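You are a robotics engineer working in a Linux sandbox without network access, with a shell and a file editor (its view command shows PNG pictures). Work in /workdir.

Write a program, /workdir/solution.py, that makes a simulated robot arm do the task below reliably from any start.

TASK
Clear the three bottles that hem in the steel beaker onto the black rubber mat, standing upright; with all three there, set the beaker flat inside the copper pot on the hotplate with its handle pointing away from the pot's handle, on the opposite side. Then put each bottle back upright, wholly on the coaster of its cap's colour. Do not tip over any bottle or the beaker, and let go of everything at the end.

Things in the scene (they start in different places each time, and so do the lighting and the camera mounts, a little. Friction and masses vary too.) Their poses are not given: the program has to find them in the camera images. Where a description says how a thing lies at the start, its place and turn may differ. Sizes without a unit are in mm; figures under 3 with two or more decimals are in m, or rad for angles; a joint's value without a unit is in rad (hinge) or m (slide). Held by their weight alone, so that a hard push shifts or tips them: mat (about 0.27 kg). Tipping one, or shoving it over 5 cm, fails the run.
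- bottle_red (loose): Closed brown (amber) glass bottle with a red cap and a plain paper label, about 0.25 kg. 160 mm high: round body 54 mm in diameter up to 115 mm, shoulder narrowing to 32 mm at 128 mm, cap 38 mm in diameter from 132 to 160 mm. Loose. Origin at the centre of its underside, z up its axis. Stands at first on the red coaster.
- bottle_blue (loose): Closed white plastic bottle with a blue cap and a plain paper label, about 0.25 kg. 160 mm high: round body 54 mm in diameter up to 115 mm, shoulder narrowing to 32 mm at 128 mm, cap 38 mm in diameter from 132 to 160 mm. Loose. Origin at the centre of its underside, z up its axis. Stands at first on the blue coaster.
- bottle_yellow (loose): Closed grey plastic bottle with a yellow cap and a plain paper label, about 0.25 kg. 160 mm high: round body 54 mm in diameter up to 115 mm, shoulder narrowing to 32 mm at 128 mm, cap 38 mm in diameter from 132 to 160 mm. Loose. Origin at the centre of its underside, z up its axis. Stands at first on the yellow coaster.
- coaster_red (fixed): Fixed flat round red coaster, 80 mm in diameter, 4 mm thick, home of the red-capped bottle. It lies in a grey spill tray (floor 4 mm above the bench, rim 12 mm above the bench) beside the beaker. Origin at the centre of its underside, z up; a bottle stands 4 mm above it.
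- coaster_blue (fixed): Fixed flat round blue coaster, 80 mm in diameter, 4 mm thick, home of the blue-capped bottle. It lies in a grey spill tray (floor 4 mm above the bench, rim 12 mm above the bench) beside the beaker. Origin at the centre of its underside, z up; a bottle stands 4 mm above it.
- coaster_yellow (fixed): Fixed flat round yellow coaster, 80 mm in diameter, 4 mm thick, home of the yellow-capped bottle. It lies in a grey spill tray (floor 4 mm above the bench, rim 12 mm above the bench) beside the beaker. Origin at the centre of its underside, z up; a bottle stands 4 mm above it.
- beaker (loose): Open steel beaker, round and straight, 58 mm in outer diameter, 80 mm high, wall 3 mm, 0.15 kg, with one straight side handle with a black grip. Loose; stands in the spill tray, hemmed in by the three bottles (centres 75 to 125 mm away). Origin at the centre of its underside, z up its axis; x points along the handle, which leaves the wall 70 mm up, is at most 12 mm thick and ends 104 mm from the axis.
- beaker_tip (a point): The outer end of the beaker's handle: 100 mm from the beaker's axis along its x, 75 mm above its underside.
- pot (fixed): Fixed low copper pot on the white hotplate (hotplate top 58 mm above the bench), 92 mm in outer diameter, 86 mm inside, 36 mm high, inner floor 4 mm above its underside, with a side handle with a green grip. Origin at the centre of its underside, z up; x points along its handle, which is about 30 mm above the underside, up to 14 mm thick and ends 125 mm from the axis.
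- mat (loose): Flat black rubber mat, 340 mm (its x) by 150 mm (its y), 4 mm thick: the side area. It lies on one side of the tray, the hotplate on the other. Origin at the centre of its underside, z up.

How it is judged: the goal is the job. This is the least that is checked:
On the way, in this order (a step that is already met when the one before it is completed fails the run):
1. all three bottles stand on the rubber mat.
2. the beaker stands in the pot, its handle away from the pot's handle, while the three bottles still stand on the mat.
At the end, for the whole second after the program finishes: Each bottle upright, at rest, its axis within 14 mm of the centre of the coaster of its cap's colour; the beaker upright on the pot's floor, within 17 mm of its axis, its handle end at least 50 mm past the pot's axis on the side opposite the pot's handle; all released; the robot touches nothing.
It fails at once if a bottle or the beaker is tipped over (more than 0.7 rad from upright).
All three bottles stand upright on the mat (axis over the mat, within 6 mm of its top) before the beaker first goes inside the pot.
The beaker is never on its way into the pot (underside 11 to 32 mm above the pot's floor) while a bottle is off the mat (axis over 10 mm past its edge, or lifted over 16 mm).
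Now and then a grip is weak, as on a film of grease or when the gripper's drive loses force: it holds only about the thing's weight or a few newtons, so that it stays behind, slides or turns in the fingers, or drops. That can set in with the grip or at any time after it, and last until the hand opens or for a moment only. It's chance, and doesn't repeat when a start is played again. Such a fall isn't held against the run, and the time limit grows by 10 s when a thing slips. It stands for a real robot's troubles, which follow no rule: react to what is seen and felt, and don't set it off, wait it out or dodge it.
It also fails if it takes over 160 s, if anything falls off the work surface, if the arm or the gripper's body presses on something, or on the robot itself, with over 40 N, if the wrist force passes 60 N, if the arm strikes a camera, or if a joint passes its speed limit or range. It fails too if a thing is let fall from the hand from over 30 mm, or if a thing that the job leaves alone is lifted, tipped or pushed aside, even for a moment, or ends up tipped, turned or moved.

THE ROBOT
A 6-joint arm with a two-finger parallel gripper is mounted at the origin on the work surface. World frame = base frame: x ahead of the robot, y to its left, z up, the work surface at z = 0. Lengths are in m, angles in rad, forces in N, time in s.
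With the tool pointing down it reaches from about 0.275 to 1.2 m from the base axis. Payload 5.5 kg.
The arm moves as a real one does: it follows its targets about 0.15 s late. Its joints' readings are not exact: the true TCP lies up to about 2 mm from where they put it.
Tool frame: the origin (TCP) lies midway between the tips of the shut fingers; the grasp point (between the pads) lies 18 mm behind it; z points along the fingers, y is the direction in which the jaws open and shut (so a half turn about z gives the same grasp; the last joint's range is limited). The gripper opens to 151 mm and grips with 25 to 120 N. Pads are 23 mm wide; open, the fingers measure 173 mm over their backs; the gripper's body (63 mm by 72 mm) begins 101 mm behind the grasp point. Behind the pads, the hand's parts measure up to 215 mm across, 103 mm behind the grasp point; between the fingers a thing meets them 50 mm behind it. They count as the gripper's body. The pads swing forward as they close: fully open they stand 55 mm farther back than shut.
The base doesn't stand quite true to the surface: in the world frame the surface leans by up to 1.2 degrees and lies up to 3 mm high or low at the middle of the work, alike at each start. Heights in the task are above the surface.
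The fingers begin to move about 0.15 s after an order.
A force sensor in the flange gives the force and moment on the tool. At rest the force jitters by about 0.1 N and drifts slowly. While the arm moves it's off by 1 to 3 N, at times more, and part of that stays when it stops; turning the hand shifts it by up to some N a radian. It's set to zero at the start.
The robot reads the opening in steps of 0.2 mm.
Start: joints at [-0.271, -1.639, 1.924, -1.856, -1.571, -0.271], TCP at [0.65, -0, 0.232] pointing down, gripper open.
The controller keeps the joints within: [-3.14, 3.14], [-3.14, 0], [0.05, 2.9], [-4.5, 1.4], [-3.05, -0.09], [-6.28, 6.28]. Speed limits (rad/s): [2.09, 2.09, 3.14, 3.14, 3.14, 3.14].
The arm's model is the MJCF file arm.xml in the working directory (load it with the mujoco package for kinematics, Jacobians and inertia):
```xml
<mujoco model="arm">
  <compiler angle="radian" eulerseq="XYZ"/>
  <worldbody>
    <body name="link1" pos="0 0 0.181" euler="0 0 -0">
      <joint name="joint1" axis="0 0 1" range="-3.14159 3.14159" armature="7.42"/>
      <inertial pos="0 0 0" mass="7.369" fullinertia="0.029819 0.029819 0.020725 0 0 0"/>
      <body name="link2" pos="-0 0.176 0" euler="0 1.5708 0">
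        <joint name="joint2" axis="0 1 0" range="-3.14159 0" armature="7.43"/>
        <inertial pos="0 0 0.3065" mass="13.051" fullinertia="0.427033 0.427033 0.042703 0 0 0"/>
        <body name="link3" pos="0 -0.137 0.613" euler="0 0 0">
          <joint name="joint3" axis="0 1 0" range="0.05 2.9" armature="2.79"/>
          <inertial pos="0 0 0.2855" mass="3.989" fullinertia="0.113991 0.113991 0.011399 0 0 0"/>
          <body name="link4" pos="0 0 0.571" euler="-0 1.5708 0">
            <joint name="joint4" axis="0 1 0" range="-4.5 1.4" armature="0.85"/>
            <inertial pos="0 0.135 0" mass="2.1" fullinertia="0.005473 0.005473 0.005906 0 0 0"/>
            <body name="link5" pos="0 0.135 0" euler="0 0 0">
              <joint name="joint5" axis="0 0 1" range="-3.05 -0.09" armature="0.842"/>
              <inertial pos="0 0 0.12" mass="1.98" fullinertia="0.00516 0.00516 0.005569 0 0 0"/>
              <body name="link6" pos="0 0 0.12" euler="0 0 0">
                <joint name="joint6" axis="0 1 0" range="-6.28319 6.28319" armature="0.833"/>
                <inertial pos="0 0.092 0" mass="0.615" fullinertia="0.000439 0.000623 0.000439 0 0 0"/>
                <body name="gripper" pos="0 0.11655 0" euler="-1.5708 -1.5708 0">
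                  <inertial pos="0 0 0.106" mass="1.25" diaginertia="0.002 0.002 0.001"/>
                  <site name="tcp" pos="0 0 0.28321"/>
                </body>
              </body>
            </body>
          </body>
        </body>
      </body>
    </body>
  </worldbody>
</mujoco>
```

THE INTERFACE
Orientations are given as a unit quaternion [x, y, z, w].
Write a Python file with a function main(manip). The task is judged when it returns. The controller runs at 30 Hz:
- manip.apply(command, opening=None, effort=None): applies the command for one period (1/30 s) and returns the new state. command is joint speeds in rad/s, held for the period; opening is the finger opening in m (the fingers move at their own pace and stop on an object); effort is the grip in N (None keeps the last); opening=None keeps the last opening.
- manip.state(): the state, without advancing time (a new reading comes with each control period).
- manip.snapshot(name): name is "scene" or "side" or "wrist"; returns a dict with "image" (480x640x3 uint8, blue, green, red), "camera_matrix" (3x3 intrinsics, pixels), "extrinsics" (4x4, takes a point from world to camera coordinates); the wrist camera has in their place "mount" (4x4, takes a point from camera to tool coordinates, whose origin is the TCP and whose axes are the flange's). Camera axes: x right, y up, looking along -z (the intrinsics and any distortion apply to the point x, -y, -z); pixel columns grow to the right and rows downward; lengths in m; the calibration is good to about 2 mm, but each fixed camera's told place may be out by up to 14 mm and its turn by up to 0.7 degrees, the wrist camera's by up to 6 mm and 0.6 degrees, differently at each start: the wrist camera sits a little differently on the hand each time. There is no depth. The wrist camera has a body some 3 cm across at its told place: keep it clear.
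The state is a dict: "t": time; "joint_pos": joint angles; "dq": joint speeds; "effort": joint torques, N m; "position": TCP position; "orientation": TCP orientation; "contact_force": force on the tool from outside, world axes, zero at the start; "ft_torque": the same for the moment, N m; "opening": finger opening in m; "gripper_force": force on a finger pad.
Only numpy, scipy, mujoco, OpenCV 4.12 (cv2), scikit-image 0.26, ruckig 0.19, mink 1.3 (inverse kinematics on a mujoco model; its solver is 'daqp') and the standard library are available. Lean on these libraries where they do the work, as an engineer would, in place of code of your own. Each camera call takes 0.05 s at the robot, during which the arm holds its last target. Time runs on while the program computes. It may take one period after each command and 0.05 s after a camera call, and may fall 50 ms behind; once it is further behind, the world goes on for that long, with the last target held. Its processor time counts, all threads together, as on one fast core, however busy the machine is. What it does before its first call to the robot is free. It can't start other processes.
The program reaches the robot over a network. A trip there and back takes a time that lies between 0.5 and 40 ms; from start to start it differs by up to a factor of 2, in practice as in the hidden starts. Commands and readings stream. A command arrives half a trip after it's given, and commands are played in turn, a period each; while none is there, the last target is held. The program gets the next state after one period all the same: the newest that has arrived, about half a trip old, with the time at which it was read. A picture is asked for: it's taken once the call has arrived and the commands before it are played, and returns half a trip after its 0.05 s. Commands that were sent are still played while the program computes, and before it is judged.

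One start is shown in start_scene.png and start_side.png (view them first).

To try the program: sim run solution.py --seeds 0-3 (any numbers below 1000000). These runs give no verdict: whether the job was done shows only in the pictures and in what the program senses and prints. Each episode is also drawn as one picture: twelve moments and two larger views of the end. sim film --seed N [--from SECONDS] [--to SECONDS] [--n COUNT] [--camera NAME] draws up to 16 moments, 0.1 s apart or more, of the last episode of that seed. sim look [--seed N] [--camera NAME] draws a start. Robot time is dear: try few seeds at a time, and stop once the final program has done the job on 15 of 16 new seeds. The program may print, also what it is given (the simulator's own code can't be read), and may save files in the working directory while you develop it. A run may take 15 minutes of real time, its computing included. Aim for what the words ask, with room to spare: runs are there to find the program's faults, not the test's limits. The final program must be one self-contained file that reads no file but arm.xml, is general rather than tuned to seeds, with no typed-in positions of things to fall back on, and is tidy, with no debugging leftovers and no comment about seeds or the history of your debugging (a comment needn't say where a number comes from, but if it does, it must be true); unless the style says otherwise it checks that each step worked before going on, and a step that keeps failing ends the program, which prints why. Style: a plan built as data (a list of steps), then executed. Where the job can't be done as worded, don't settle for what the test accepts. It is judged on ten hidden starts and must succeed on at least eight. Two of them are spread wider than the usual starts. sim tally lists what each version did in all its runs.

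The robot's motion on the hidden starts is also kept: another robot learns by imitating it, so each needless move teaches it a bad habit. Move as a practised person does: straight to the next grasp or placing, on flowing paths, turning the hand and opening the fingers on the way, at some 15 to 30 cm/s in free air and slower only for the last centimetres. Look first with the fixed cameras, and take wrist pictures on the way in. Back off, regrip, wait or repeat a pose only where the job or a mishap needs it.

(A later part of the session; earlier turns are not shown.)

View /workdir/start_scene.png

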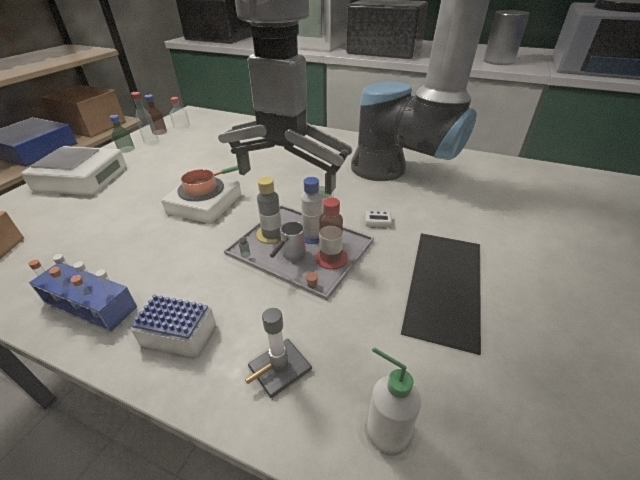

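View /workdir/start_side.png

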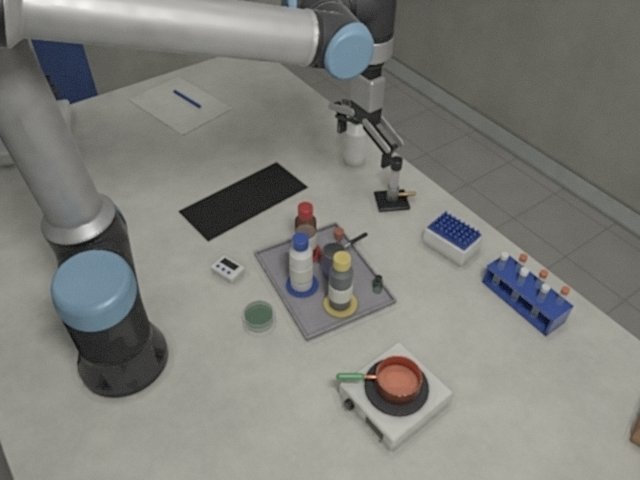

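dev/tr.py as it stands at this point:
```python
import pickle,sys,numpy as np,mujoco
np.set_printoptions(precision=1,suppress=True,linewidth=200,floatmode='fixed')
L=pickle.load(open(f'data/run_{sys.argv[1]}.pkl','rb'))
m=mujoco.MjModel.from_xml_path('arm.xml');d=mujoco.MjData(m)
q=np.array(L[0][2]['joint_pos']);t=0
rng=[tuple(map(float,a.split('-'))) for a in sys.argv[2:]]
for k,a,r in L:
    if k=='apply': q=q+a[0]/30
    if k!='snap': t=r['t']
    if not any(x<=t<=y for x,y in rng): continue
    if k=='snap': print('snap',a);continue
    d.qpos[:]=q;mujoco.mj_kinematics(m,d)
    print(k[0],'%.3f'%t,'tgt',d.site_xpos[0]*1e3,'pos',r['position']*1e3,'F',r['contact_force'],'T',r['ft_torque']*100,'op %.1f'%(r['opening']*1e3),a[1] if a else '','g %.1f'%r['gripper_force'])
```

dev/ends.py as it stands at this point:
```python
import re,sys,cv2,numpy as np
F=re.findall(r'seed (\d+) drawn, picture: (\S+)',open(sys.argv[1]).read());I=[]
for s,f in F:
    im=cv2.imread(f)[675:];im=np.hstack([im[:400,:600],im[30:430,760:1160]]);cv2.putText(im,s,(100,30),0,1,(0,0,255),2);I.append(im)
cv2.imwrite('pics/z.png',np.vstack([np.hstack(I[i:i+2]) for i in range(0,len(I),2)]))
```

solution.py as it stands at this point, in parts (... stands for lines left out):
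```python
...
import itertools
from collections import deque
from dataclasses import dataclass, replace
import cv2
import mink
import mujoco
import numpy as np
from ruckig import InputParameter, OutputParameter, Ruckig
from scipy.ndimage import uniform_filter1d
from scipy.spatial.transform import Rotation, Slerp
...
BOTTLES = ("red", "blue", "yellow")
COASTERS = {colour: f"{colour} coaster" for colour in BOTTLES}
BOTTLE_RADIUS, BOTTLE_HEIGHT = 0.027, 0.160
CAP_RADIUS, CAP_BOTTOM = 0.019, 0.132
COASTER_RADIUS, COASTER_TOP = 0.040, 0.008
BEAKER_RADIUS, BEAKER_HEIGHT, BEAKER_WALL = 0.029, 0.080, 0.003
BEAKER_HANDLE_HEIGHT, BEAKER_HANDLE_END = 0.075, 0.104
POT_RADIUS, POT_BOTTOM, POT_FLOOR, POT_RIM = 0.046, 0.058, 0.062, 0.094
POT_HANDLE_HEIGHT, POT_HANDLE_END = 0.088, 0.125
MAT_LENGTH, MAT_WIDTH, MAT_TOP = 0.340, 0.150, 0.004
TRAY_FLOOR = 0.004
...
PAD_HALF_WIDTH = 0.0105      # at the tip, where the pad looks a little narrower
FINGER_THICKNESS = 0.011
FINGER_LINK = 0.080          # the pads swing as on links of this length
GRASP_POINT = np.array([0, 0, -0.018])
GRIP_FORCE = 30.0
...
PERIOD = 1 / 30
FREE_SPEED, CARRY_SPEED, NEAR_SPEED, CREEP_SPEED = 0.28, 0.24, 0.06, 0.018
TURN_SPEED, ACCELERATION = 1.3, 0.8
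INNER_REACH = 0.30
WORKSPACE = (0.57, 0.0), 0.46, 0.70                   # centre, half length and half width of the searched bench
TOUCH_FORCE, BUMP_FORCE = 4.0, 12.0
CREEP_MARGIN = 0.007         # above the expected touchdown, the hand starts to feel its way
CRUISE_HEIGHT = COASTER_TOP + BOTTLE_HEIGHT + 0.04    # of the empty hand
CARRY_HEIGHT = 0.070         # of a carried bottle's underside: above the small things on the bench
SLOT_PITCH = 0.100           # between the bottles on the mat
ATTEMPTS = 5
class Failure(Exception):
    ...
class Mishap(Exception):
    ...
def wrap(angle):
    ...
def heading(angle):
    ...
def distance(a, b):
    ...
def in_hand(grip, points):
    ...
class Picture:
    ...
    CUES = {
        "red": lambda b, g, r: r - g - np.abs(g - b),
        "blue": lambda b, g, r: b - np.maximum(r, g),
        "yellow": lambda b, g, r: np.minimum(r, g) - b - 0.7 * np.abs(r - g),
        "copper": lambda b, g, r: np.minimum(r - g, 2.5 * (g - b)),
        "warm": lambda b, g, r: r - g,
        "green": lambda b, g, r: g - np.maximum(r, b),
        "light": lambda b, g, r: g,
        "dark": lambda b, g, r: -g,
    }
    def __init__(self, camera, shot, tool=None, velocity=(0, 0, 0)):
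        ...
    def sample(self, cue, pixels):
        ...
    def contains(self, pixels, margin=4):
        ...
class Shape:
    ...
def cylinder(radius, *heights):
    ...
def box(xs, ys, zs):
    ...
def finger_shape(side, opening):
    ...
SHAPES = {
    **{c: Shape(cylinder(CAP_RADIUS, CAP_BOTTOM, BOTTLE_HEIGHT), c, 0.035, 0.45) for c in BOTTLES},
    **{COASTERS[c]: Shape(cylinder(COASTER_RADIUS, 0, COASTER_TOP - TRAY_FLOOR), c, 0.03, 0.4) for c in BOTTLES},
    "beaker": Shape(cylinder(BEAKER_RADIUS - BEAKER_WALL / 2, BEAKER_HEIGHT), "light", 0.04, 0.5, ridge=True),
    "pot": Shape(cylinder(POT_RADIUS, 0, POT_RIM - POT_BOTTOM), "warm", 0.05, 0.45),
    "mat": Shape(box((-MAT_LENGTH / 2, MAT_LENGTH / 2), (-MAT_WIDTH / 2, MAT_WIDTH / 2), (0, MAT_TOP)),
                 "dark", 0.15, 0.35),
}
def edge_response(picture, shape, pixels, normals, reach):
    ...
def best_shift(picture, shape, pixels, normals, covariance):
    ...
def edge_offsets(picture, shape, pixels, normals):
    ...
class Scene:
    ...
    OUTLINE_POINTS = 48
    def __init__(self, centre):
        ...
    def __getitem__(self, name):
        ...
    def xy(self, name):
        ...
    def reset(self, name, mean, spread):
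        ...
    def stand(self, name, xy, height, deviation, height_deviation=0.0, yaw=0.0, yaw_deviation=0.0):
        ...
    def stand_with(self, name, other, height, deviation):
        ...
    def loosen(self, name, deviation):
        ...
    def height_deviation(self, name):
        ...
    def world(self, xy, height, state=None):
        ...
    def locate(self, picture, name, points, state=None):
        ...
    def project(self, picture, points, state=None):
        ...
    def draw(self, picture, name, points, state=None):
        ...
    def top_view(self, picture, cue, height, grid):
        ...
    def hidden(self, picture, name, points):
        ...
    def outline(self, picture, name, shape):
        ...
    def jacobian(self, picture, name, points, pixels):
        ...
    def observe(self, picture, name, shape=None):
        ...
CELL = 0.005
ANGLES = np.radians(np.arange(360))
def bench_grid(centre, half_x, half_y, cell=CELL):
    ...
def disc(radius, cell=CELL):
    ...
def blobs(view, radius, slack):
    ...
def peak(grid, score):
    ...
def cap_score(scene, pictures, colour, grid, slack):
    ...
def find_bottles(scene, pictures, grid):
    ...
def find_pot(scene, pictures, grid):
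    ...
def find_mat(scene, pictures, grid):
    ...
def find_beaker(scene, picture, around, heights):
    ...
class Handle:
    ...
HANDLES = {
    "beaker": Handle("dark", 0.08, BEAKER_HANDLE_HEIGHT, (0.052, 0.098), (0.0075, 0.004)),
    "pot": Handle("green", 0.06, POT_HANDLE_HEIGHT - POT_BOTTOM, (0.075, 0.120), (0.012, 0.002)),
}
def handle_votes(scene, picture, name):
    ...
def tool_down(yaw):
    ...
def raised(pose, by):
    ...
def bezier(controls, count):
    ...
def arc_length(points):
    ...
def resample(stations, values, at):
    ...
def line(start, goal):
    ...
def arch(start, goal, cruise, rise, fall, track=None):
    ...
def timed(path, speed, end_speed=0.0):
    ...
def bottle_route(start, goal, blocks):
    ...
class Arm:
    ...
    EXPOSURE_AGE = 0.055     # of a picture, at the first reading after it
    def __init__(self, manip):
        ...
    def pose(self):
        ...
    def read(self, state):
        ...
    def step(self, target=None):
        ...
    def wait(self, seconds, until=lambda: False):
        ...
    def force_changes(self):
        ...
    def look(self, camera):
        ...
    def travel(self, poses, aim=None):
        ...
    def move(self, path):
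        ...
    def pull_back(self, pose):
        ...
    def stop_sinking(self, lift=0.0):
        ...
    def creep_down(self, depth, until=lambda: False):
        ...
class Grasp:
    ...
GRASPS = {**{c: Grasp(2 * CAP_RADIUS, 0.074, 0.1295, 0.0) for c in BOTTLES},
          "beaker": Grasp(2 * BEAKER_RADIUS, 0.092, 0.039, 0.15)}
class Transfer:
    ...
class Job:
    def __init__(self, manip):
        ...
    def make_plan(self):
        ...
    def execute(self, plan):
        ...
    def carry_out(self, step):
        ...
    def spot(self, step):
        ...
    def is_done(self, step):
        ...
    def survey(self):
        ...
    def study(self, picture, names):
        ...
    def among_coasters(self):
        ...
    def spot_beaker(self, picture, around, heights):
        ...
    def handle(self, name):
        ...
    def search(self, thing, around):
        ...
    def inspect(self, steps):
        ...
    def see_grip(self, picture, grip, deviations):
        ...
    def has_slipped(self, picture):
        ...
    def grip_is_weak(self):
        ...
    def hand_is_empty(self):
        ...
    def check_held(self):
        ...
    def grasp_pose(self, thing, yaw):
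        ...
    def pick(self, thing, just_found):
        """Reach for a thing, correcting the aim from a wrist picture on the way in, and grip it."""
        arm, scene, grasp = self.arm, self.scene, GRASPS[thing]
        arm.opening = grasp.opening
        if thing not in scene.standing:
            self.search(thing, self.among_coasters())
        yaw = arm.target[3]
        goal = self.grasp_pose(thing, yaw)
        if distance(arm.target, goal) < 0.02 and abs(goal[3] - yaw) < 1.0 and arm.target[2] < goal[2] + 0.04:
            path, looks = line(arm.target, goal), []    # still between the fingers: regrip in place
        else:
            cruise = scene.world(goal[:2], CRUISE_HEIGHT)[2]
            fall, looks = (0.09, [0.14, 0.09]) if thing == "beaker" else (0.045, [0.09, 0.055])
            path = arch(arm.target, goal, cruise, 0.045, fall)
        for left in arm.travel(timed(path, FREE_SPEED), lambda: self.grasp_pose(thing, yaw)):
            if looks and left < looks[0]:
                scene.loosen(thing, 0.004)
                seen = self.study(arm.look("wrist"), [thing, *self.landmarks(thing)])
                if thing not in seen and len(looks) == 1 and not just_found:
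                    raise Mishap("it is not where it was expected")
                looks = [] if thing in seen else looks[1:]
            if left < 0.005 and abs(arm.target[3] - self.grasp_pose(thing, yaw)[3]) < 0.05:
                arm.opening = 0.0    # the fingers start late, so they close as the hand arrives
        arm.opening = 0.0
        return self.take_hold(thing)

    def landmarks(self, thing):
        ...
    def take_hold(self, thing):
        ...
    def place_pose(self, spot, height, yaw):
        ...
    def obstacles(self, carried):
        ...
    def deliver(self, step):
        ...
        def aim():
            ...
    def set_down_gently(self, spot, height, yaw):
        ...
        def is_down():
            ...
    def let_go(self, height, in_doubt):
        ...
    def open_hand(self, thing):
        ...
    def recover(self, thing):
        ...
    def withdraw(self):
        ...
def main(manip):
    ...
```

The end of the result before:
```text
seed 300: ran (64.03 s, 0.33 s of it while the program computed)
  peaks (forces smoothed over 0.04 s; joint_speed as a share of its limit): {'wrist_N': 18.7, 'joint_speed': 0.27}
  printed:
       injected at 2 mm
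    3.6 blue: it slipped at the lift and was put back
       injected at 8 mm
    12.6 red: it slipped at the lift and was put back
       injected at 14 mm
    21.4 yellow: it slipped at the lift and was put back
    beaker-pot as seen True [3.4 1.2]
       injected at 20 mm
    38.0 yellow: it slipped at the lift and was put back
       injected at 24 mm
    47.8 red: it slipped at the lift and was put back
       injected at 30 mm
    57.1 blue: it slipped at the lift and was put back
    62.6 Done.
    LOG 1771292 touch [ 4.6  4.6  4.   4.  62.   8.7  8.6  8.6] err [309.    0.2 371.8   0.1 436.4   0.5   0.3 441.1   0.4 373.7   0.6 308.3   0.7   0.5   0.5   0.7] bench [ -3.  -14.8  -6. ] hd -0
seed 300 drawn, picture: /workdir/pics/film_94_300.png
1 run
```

```bash
cd /workdir; python dev/tr.py 1771292 47.0-47.8 56.2-57.1 | cut -c1-140 | sed 's/T \[[^]]*\]//'; grep -B4 "PRINT.*lift" data/run_1771292.txt | grep "grip\|PRINT"
```

```text
a 47.008 tgt [ 563.7 -317.2  174.7] pos [ 563.9 -317.4  173.8] F [ 0.4  0.1 -0.1]  op 30.0 0.074 g 0.0
a 47.042 tgt [ 563.7 -317.2  174.7] pos [ 563.9 -317.4  174.2] F [ 0.3 -0.4  0.3]  op 24.6 0.074 g 0.0
a 47.075 tgt [ 563.7 -317.2  174.7] pos [ 563.8 -317.3  174.4] F [ 0.1 -0.7  0.1]  op 19.4 0.074 g 0.0
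a 47.108 tgt [ 563.7 -317.2  174.7] pos [ 563.8 -317.3  174.5] F [-0.0 -0.5  0.1]  op 14.0 0.074 g 0.0
a 47.142 tgt [ 563.7 -317.2  174.7] pos [ 563.8 -317.2  174.6] F [ 0.0 -0.5 -0.1]  op 10.6 0.074 g 0.0
a 47.175 tgt [ 563.7 -317.2  174.7] pos [ 563.8 -317.2  174.7] F [ 0.0 -0.5 -0.2]  op 15.1 0.074 g 0.0
a 47.208 tgt [ 563.7 -317.2  174.7] pos [ 563.7 -317.2  174.7] F [ 0.0 -0.7 -0.1]  op 20.3 0.074 g 0.0
a 47.242 tgt [ 563.7 -317.2  174.7] pos [ 563.7 -317.2  174.7] F [ 0.2 -0.4  0.0]  op 25.7 0.074 g 0.0
a 47.275 tgt [ 563.7 -317.2  174.7] pos [ 563.7 -317.2  174.7] F [-0.0 -0.3  0.1]  op 31.0 0.074 g 0.0
a 47.308 tgt [ 563.7 -317.2  174.7] pos [ 563.7 -317.2  174.7] F [ 0.2 -0.7 -0.0]  op 36.3 0.074 g 0.0
a 47.342 tgt [ 563.7 -317.2  174.7] pos [ 563.7 -317.2  174.7] F [ 0.1 -0.5  0.2]  op 41.7 0.074 g 0.0
a 47.375 tgt [ 563.7 -317.2  174.7] pos [ 563.7 -317.2  174.7] F [ 0.2 -0.6 -0.0]  op 47.0 0.074 g 0.0
a 47.408 tgt [ 563.7 -317.2  174.7] pos [ 563.7 -317.1  174.7] F [ 0.3 -0.5  0.1]  op 52.4 0.074 g 0.0
a 47.442 tgt [ 563.7 -317.2  174.7] pos [ 563.7 -317.2  174.8] F [ 0.2 -0.6  0.1]  op 57.6 0.074 g 0.0
a 47.475 tgt [ 563.7 -317.2  174.7] pos [ 563.7 -317.2  174.7] F [ 0.5 -0.7  0.0]  op 63.0 0.074 g 0.0
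a 47.508 tgt [ 563.7 -317.2  174.7] pos [ 563.7 -317.2  174.8] F [ 0.1 -0.6  0.1]  op 68.4 0.074 g 0.0
a 47.542 tgt [ 563.7 -317.2  174.7] pos [ 563.7 -317.2  174.7] F [ 0.1 -0.7  0.1]  op 73.0 0.074 g 0.0
a 47.575 tgt [ 563.7 -317.2  174.7] pos [ 563.7 -317.2  174.7] F [ 0.1 -0.4 -0.1]  op 73.9 0.074 g 0.0
a 47.608 tgt [ 563.7 -317.2  174.7] pos [ 563.7 -317.2  174.8] F [ 0.3 -0.4  0.4]  op 73.9 0.074 g 0.0
a 47.642 tgt [ 563.7 -317.2  174.7] pos [ 563.7 -317.2  174.8] F [ 0.2 -0.5  0.3]  op 73.9 0.074 g 0.0
a 47.675 tgt [ 563.7 -317.2  174.7] pos [ 563.7 -317.2  174.7] F [-0.1 -0.6  0.0]  op 73.9 0.074 g 0.0
a 47.708 tgt [ 563.7 -317.2  174.7] pos [ 563.7 -317.2  174.8] F [ 0.1 -0.7 -0.0]  op 73.9 0.074 g 0.0
snap wrist
s 47.775 tgt [ 563.7 -317.2  174.7] pos [ 563.7 -317.2  174.8] F [ 0.0 -0.5 -0.1]  op 73.9  g 0.0
a 56.225 tgt [ 662.6 -323.6  174.2] pos [ 663.2 -324.2  169.1] F [ 0.6 -0.4  1.7]  op 39.0 0.0 g 0.0
a 56.258 tgt [ 662.6 -323.6  174.2] pos [ 663.2 -324.1  171.0] F [-0.1 -0.1  0.9]  op 39.0 0.0 g 0.0
snap wrist
s 56.325 tgt [ 662.6 -323.6  174.2] pos [ 662.9 -323.9  172.9] F [-0.2  0.3  0.1]  op 33.9  g 0.0
a 56.358 tgt [ 662.6 -323.6  174.2] pos [ 662.8 -323.8  173.4] F [-0.3  0.1 -0.0]  op 28.6 0.074 g 0.0
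a 56.392 tgt [ 662.6 -323.6  174.2] pos [ 662.8 -323.7  173.7] F [-0.0 -0.1 -0.1]  op 23.4 0.074 g 0.0
a 56.425 tgt [ 662.6 -323.6  174.2] pos [ 662.7 -323.7  173.9] F [-0.4 -0.4 -0.1]  op 18.0 0.074 g 0.0
a 56.458 tgt [ 662.6 -323.6  174.2] pos [ 662.7 -323.7  174.0] F [-0.3 -0.2 -0.1]  op 12.6 0.074 g 0.0
a 56.492 tgt [ 662.6 -323.6  174.2] pos [ 662.7 -323.6  174.1] F [-0.1 -0.2 -0.2]  op 9.2 0.074 g 0.0
a 56.525 tgt [ 662.6 -323.6  174.2] pos [ 662.6 -323.6  174.1] F [-0.1  0.0 -0.2]  op 13.7 0.074 g 0.0
a 56.558 tgt [ 662.6 -323.6  174.2] pos [ 662.6 -323.6  174.1] F [-0.0 -0.2 -0.2]  op 18.9 0.074 g 0.0
a 56.592 tgt [ 662.6 -323.6  174.2] pos [ 662.6 -323.6  174.2] F [ 0.2 -0.4 -0.1]  op 24.3 0.074 g 0.0
a 56.625 tgt [ 662.6 -323.6  174.2] pos [ 662.6 -323.6  174.2] F [ 0.0 -0.1 -0.0]  op 29.7 0.074 g 0.0
a 56.658 tgt [ 662.6 -323.6  174.2] pos [ 662.6 -323.6  174.2] F [-0.2 -0.2 -0.2]  op 35.0 0.074 g 0.0
a 56.692 tgt [ 662.6 -323.6  174.2] pos [ 662.6 -323.6  174.2] F [ 0.1 -0.1 -0.4]  op 40.3 0.074 g 0.0
a 56.725 tgt [ 662.6 -323.6  174.2] pos [ 662.6 -323.6  174.2] F [ 0.1 -0.1 -0.2]  op 45.7 0.074 g 0.0
a 56.758 tgt [ 662.6 -323.6  174.2] pos [ 662.6 -323.6  174.2] F [-0.0 -0.3 -0.1]  op 51.0 0.074 g 0.0
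a 56.792 tgt [ 662.6 -323.6  174.2] pos [ 662.6 -323.6  174.2] F [-0.1 -0.2 -0.2]  op 56.4 0.074 g 0.0
a 56.825 tgt [ 662.6 -323.6  174.2] pos [ 662.6 -323.6  174.2] F [-0.2 -0.3 -0.3]  op 61.6 0.074 g 0.0
a 56.858 tgt [ 662.6 -323.6  174.2] pos [ 662.6 -323.6  174.2] F [-0.3 -0.3 -0.3]  op 67.0 0.074 g 0.0
a 56.892 tgt [ 662.6 -323.6  174.2] pos [ 662.6 -323.6  174.2] F [-0.2 -0.1 -0.1]  op 72.4 0.074 g 0.0
a 56.925 tgt [ 662.6 -323.6  174.2] pos [ 662.6 -323.6  174.2] F [-0.2 -0.2 -0.4]  op 73.8 0.074 g 0.0
a 56.958 tgt [ 662.6 -323.6  174.2] pos [ 662.6 -323.6  174.2] F [ 0.0 -0.3 -0.5]  op 73.9 0.074 g 0.0
a 56.992 tgt [ 662.6 -323.6  174.2] pos [ 662.6 -323.6  174.2] F [-0.1 -0.2 -0.3]  op 73.9 0.074 g 0.0
a 57.025 tgt [ 662.6 -323.6  174.2] pos [ 662.6 -323.6  174.2] F [ 0.1 -0.3 -0.1]  op 73.9 0.074 g 0.0
a 57.058 tgt [ 662.6 -323.6  174.2] pos [ 662.6 -323.6  174.2] F [ 0.0 -0.1 -0.5]  op 73.9 0.074 g 0.0
snap wrist
3.01 grip blue [-0.1  0.   7.2  0. ]
3.64 PRINT blue: it slipped at the lift and was put back
11.07 grip red [ 0.4  0.  22.2  0. ]
12.56 PRINT red: it slipped at the lift and was put back
20.39 grip yellow [-0.3  0.2 18.1  0. ]
20.58 grip yellow [-0.2 -0.2 42.3  0. ]
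21.38 PRINT yellow: it slipped at the lift and was put back
37.00 grip yellow [ 0.4 -0.2 17.1  0. ]
37.19 grip yellow [ 0.4 -0.  39.   0. ]
37.99 PRINT yellow: it slipped at the lift and was put back
46.78 grip red [-0.2 -0.3 16.8  0. ]
46.98 grip red [-0.1 -0.2 39.3  0. ]
47.77 PRINT red: it slipped at the lift and was put back
56.12 grip blue [ 0.  -0.2 17.   0. ]
56.33 grip blue [ 0.  -0.1 40.   0. ]
57.12 PRINT blue: it slipped at the lift and was put back
```

```bash
cd /workdir; sed -i 's/arm.target\[2\] < goal\[2\] + 0.04:/arm.target[2] < goal[2] + 0.06:/; s/# still between the fingers: regrip in place/# the hand is still at it: regrip in place/' solution.py; sim run solution.py --seeds 400-407 > dev/a.log; grep -v "stands on\|printed\|drawn" dev/a.log; python dev/ends.py dev/a.log
```

View /workdir/pics/z.png

```text
seed 400: ran (48.87 s, 0.28 s of it while the program computed)
  peaks (forces smoothed over 0.04 s; joint_speed as a share of its limit): {'wrist_N': 18.42, 'joint_speed': 0.42}
    Done.
seed 401: ran (51.93 s, 0.28 s of it while the program computed)
  peaks (forces smoothed over 0.04 s; joint_speed as a share of its limit): {'wrist_N': 19.18, 'joint_speed': 0.35}
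    red: it slipped at the lift and was put back
    Done.
seed 402: ran (44.78 s, 0.28 s of it while the program computed)
  peaks (forces smoothed over 0.04 s; joint_speed as a share of its limit): {'wrist_N': 16.16, 'joint_speed': 0.31}
    Done.
seed 403: ran (45.79 s, 0.27 s of it while the program computed)
  peaks (forces smoothed over 0.04 s; joint_speed as a share of its limit): {'wrist_N': 17.91, 'joint_speed': 0.3}
    Done.
seed 404: ran (57.39 s, 0.23 s of it while the program computed)
  peaks (forces smoothed over 0.04 s; joint_speed as a share of its limit): {'wrist_N': 22.09, 'joint_speed': 0.34}
    blue: it slipped out of the fingers
    beaker: the grip was in doubt, so it was set down gently
    Done.
seed 405: ran (47.4 s, 0.28 s of it while the program computed)
  peaks (forces smoothed over 0.04 s; joint_speed as a share of its limit): {'wrist_N': 21.04, 'joint_speed': 0.36}
    beaker: it slipped at the lift and was put back
    Done.
seed 406: ran (48.23 s, 0.25 s of it while the program computed)
  peaks (forces smoothed over 0.04 s; joint_speed as a share of its limit): {'wrist_N': 18.95, 'joint_speed': 0.35}
    Done.
seed 407: ran (46.14 s, 0.27 s of it while the program computed)
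  peaks (forces smoothed over 0.04 s; joint_speed as a share of its limit): {'wrist_N': 24.2, 'joint_speed': 0.26}
    Done.
8 run
```

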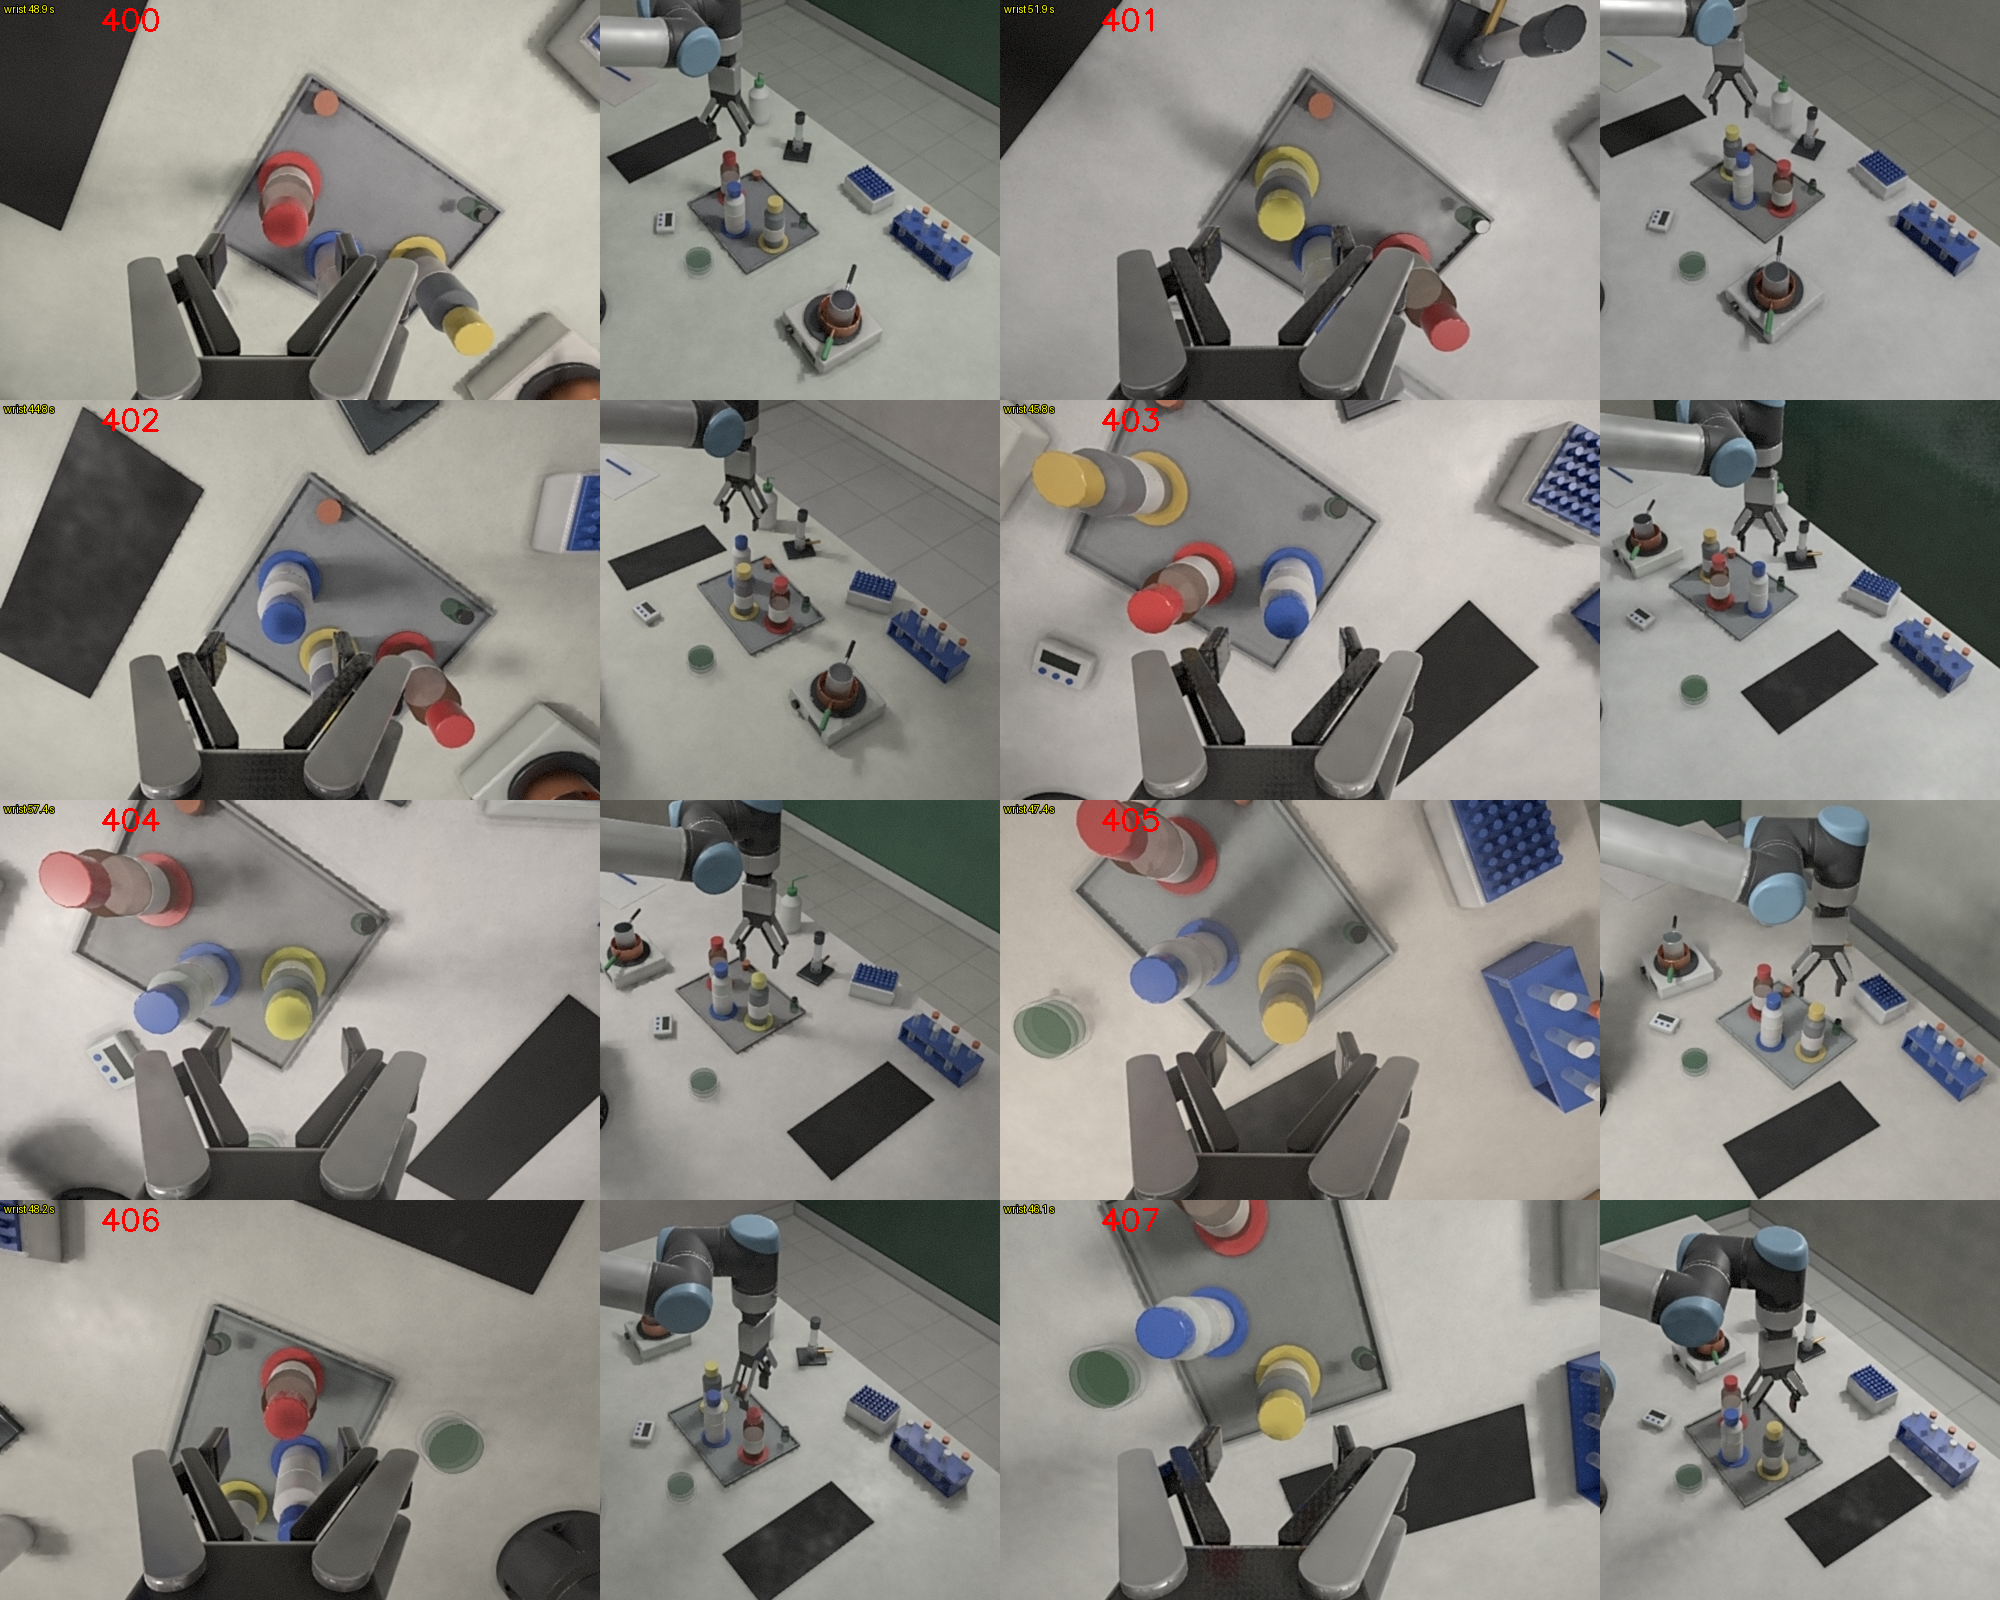

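```bash
cd /workdir; sim run solution.py --seeds 408-415 > dev/b.log; grep -v "stands on\|printed\|drawn" dev/b.log; python dev/ends.py dev/b.log; python - <<'E'
import re,cv2,numpy as np
F=re.findall(r'seed (\d+) drawn, picture: (\S+)',open('dev/a.log').read()+open('dev/b.log').read());I=[]
for s,f in F:
    im=cv2.resize(cv2.imread(f)[500:650,935:1175],None,fx=2,fy=2,interpolation=cv2.INTER_CUBIC);cv2.putText(im,s,(10,290),0,1,(0,0,255),2);I.append(im)
cv2.imwrite('pics/z2.png',np.vstack([np.hstack(I[i:i+4]) for i in range(0,16,4)]))
E
sim tally | tail -20; grep -n -i "seed\|debug\|open(" solution.py; python -m pyflakes solution.py 2>&1 | head -5; awk 'length>120{print NR}' solution.py
```

View /workdir/pics/z.png

View /workdir/pics/z2.png

```text
seed 408: ran (46.79 s, 0.25 s of it while the program computed)
  peaks (forces smoothed over 0.04 s; joint_speed as a share of its limit): {'wrist_N': 19.19, 'joint_speed': 0.32}
    red: it slipped at the lift and was put back
    Done.
seed 409: ran (45.43 s, 0.26 s of it while the program computed)
  peaks (forces smoothed over 0.04 s; joint_speed as a share of its limit): {'wrist_N': 20.97, 'joint_speed': 0.32}
    red: the grip was in doubt, so it was set down gently
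    Done.
seed 410: ran (46.24 s, 0.24 s of it while the program computed)
  peaks (forces smoothed over 0.04 s; joint_speed as a share of its limit): {'wrist_N': 20.82, 'joint_speed': 0.36}
    yellow: it slipped at the lift and was put back
    Done.
seed 411: ran (45.52 s, 0.25 s of it while the program computed)
  peaks (forces smoothed over 0.04 s; joint_speed as a share of its limit): {'wrist_N': 20.89, 'joint_speed': 0.29}
    Done.
seed 412: ran (48.49 s, 0.23 s of it while the program computed)
  peaks (forces smoothed over 0.04 s; joint_speed as a share of its limit): {'wrist_N': 22.63, 'joint_speed': 0.32}
    Done.
seed 413: ran (55.82 s, 0.22 s of it while the program computed)
  peaks (forces smoothed over 0.04 s; joint_speed as a share of its limit): {'wrist_N': 16.15, 'joint_speed': 0.3}
    yellow: the grip was in doubt, so it was set down gently
    red: the grip was in doubt, so it was set down gently
    blue: the grip was in doubt, so it was set down gently
    beaker: the grip was in doubt, so it was set down gently
    Done.
seed 414: ran (43.77 s, 0.23 s of it while the program computed)
  peaks (forces smoothed over 0.04 s; joint_speed as a share of its limit): {'wrist_N': 18.7, 'joint_speed': 0.29}
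    Done.
seed 415: ran (43.35 s, 0.24 s of it while the program computed)
  peaks (forces smoothed over 0.04 s; joint_speed as a share of its limit): {'wrist_N': 16.5, 'joint_speed': 0.27}
    Done.
8 run
version 1, dev/probe.py: 72 runs, on seeds 0-23,100-147; peak wrist force 0 N, highest fall 0 mm, largest shift of a thing to be left alone 0 mm
version 2, dev/run.py: 1 runs, on seeds 0; peak wrist force 26 N, highest fall 0 mm, largest shift of a thing to be left alone 0 mm
version 3, dev/run.py: 2 runs, on seeds 1-2; peak wrist force 20 N, highest fall 6 mm, largest shift of a thing to be left alone 0 mm
version 4, dev/run.py: 4 runs, on seeds 3-6; peak wrist force 24 N, highest fall 0 mm, largest shift of a thing to be left alone 0 mm
version 5, dev/runf.py: 1 runs, on seeds 120; peak wrist force 20 N, highest fall 2 mm, largest shift of a thing to be left alone 0 mm
version 6, dev/run.py: 4 runs, on seeds 200-203; peak wrist force 22 N, highest fall 0 mm, largest shift of a thing to be left alone 0 mm
version 7, dev/runf.py: 1 runs, on seeds 118; peak wrist force 22 N, highest fall 0 mm, largest shift of a thing to be left alone 0 mm
version 8, solution.py: 8 runs, on seeds 300-307; peak wrist force 54 N, highest fall 0 mm, largest shift of a thing to be left alone 0 mm
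version 9, dev/runf.py: 1 runs, on seeds 300; peak wrist force 19 N, highest fall 0 mm, largest shift of a thing to be left alone 0 mm
version 10, solution.py as it stands: 16 runs, on seeds 400-415; peak wrist force 24 N, highest fall 0 mm, largest shift of a thing to be left alone 0 mm
```

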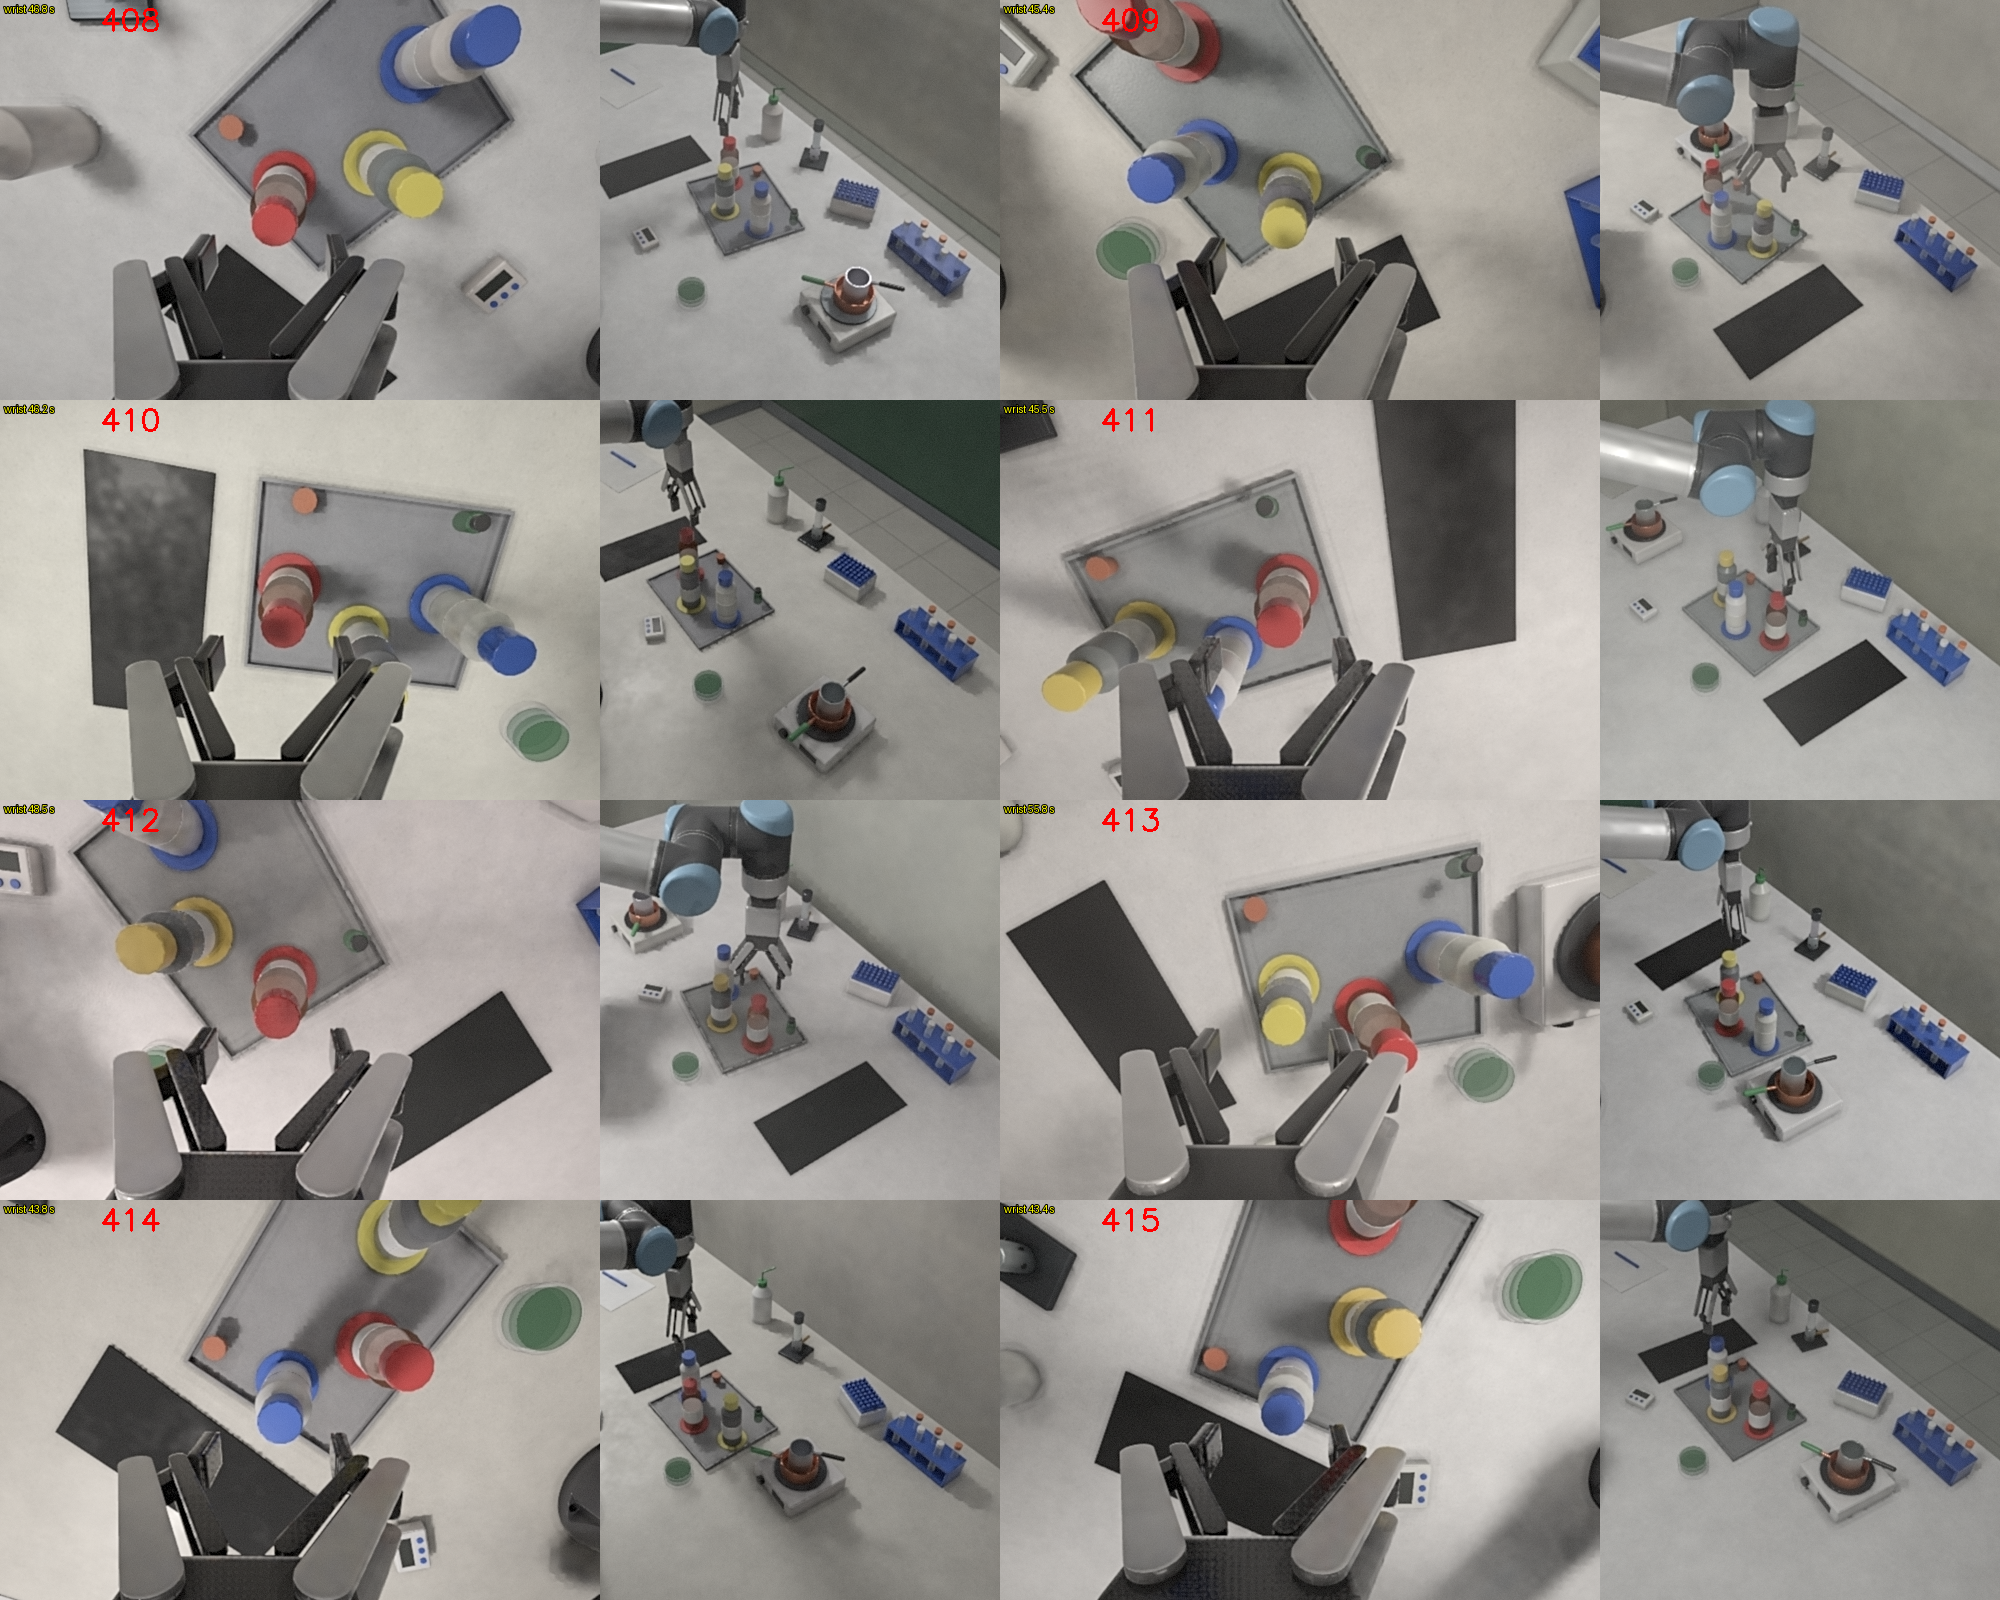

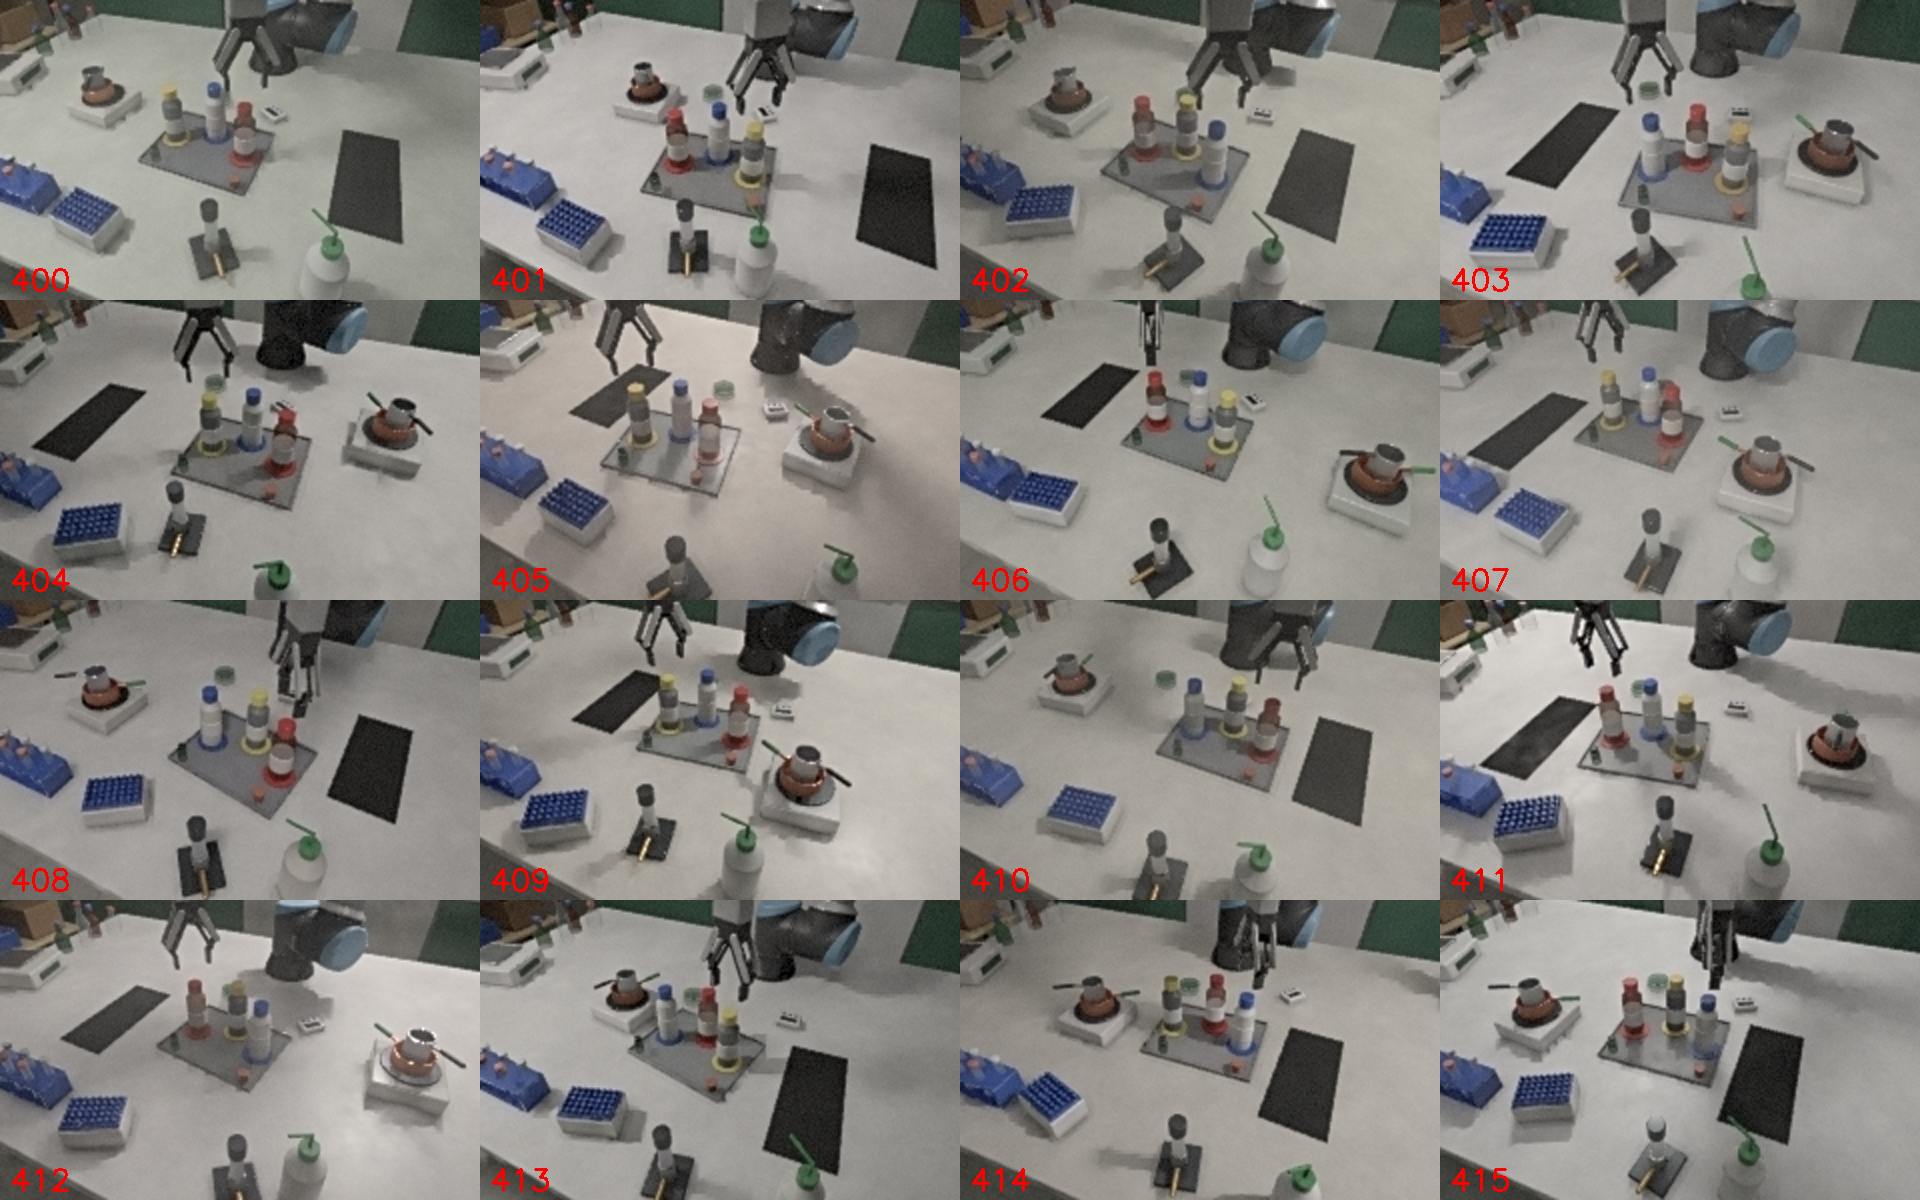

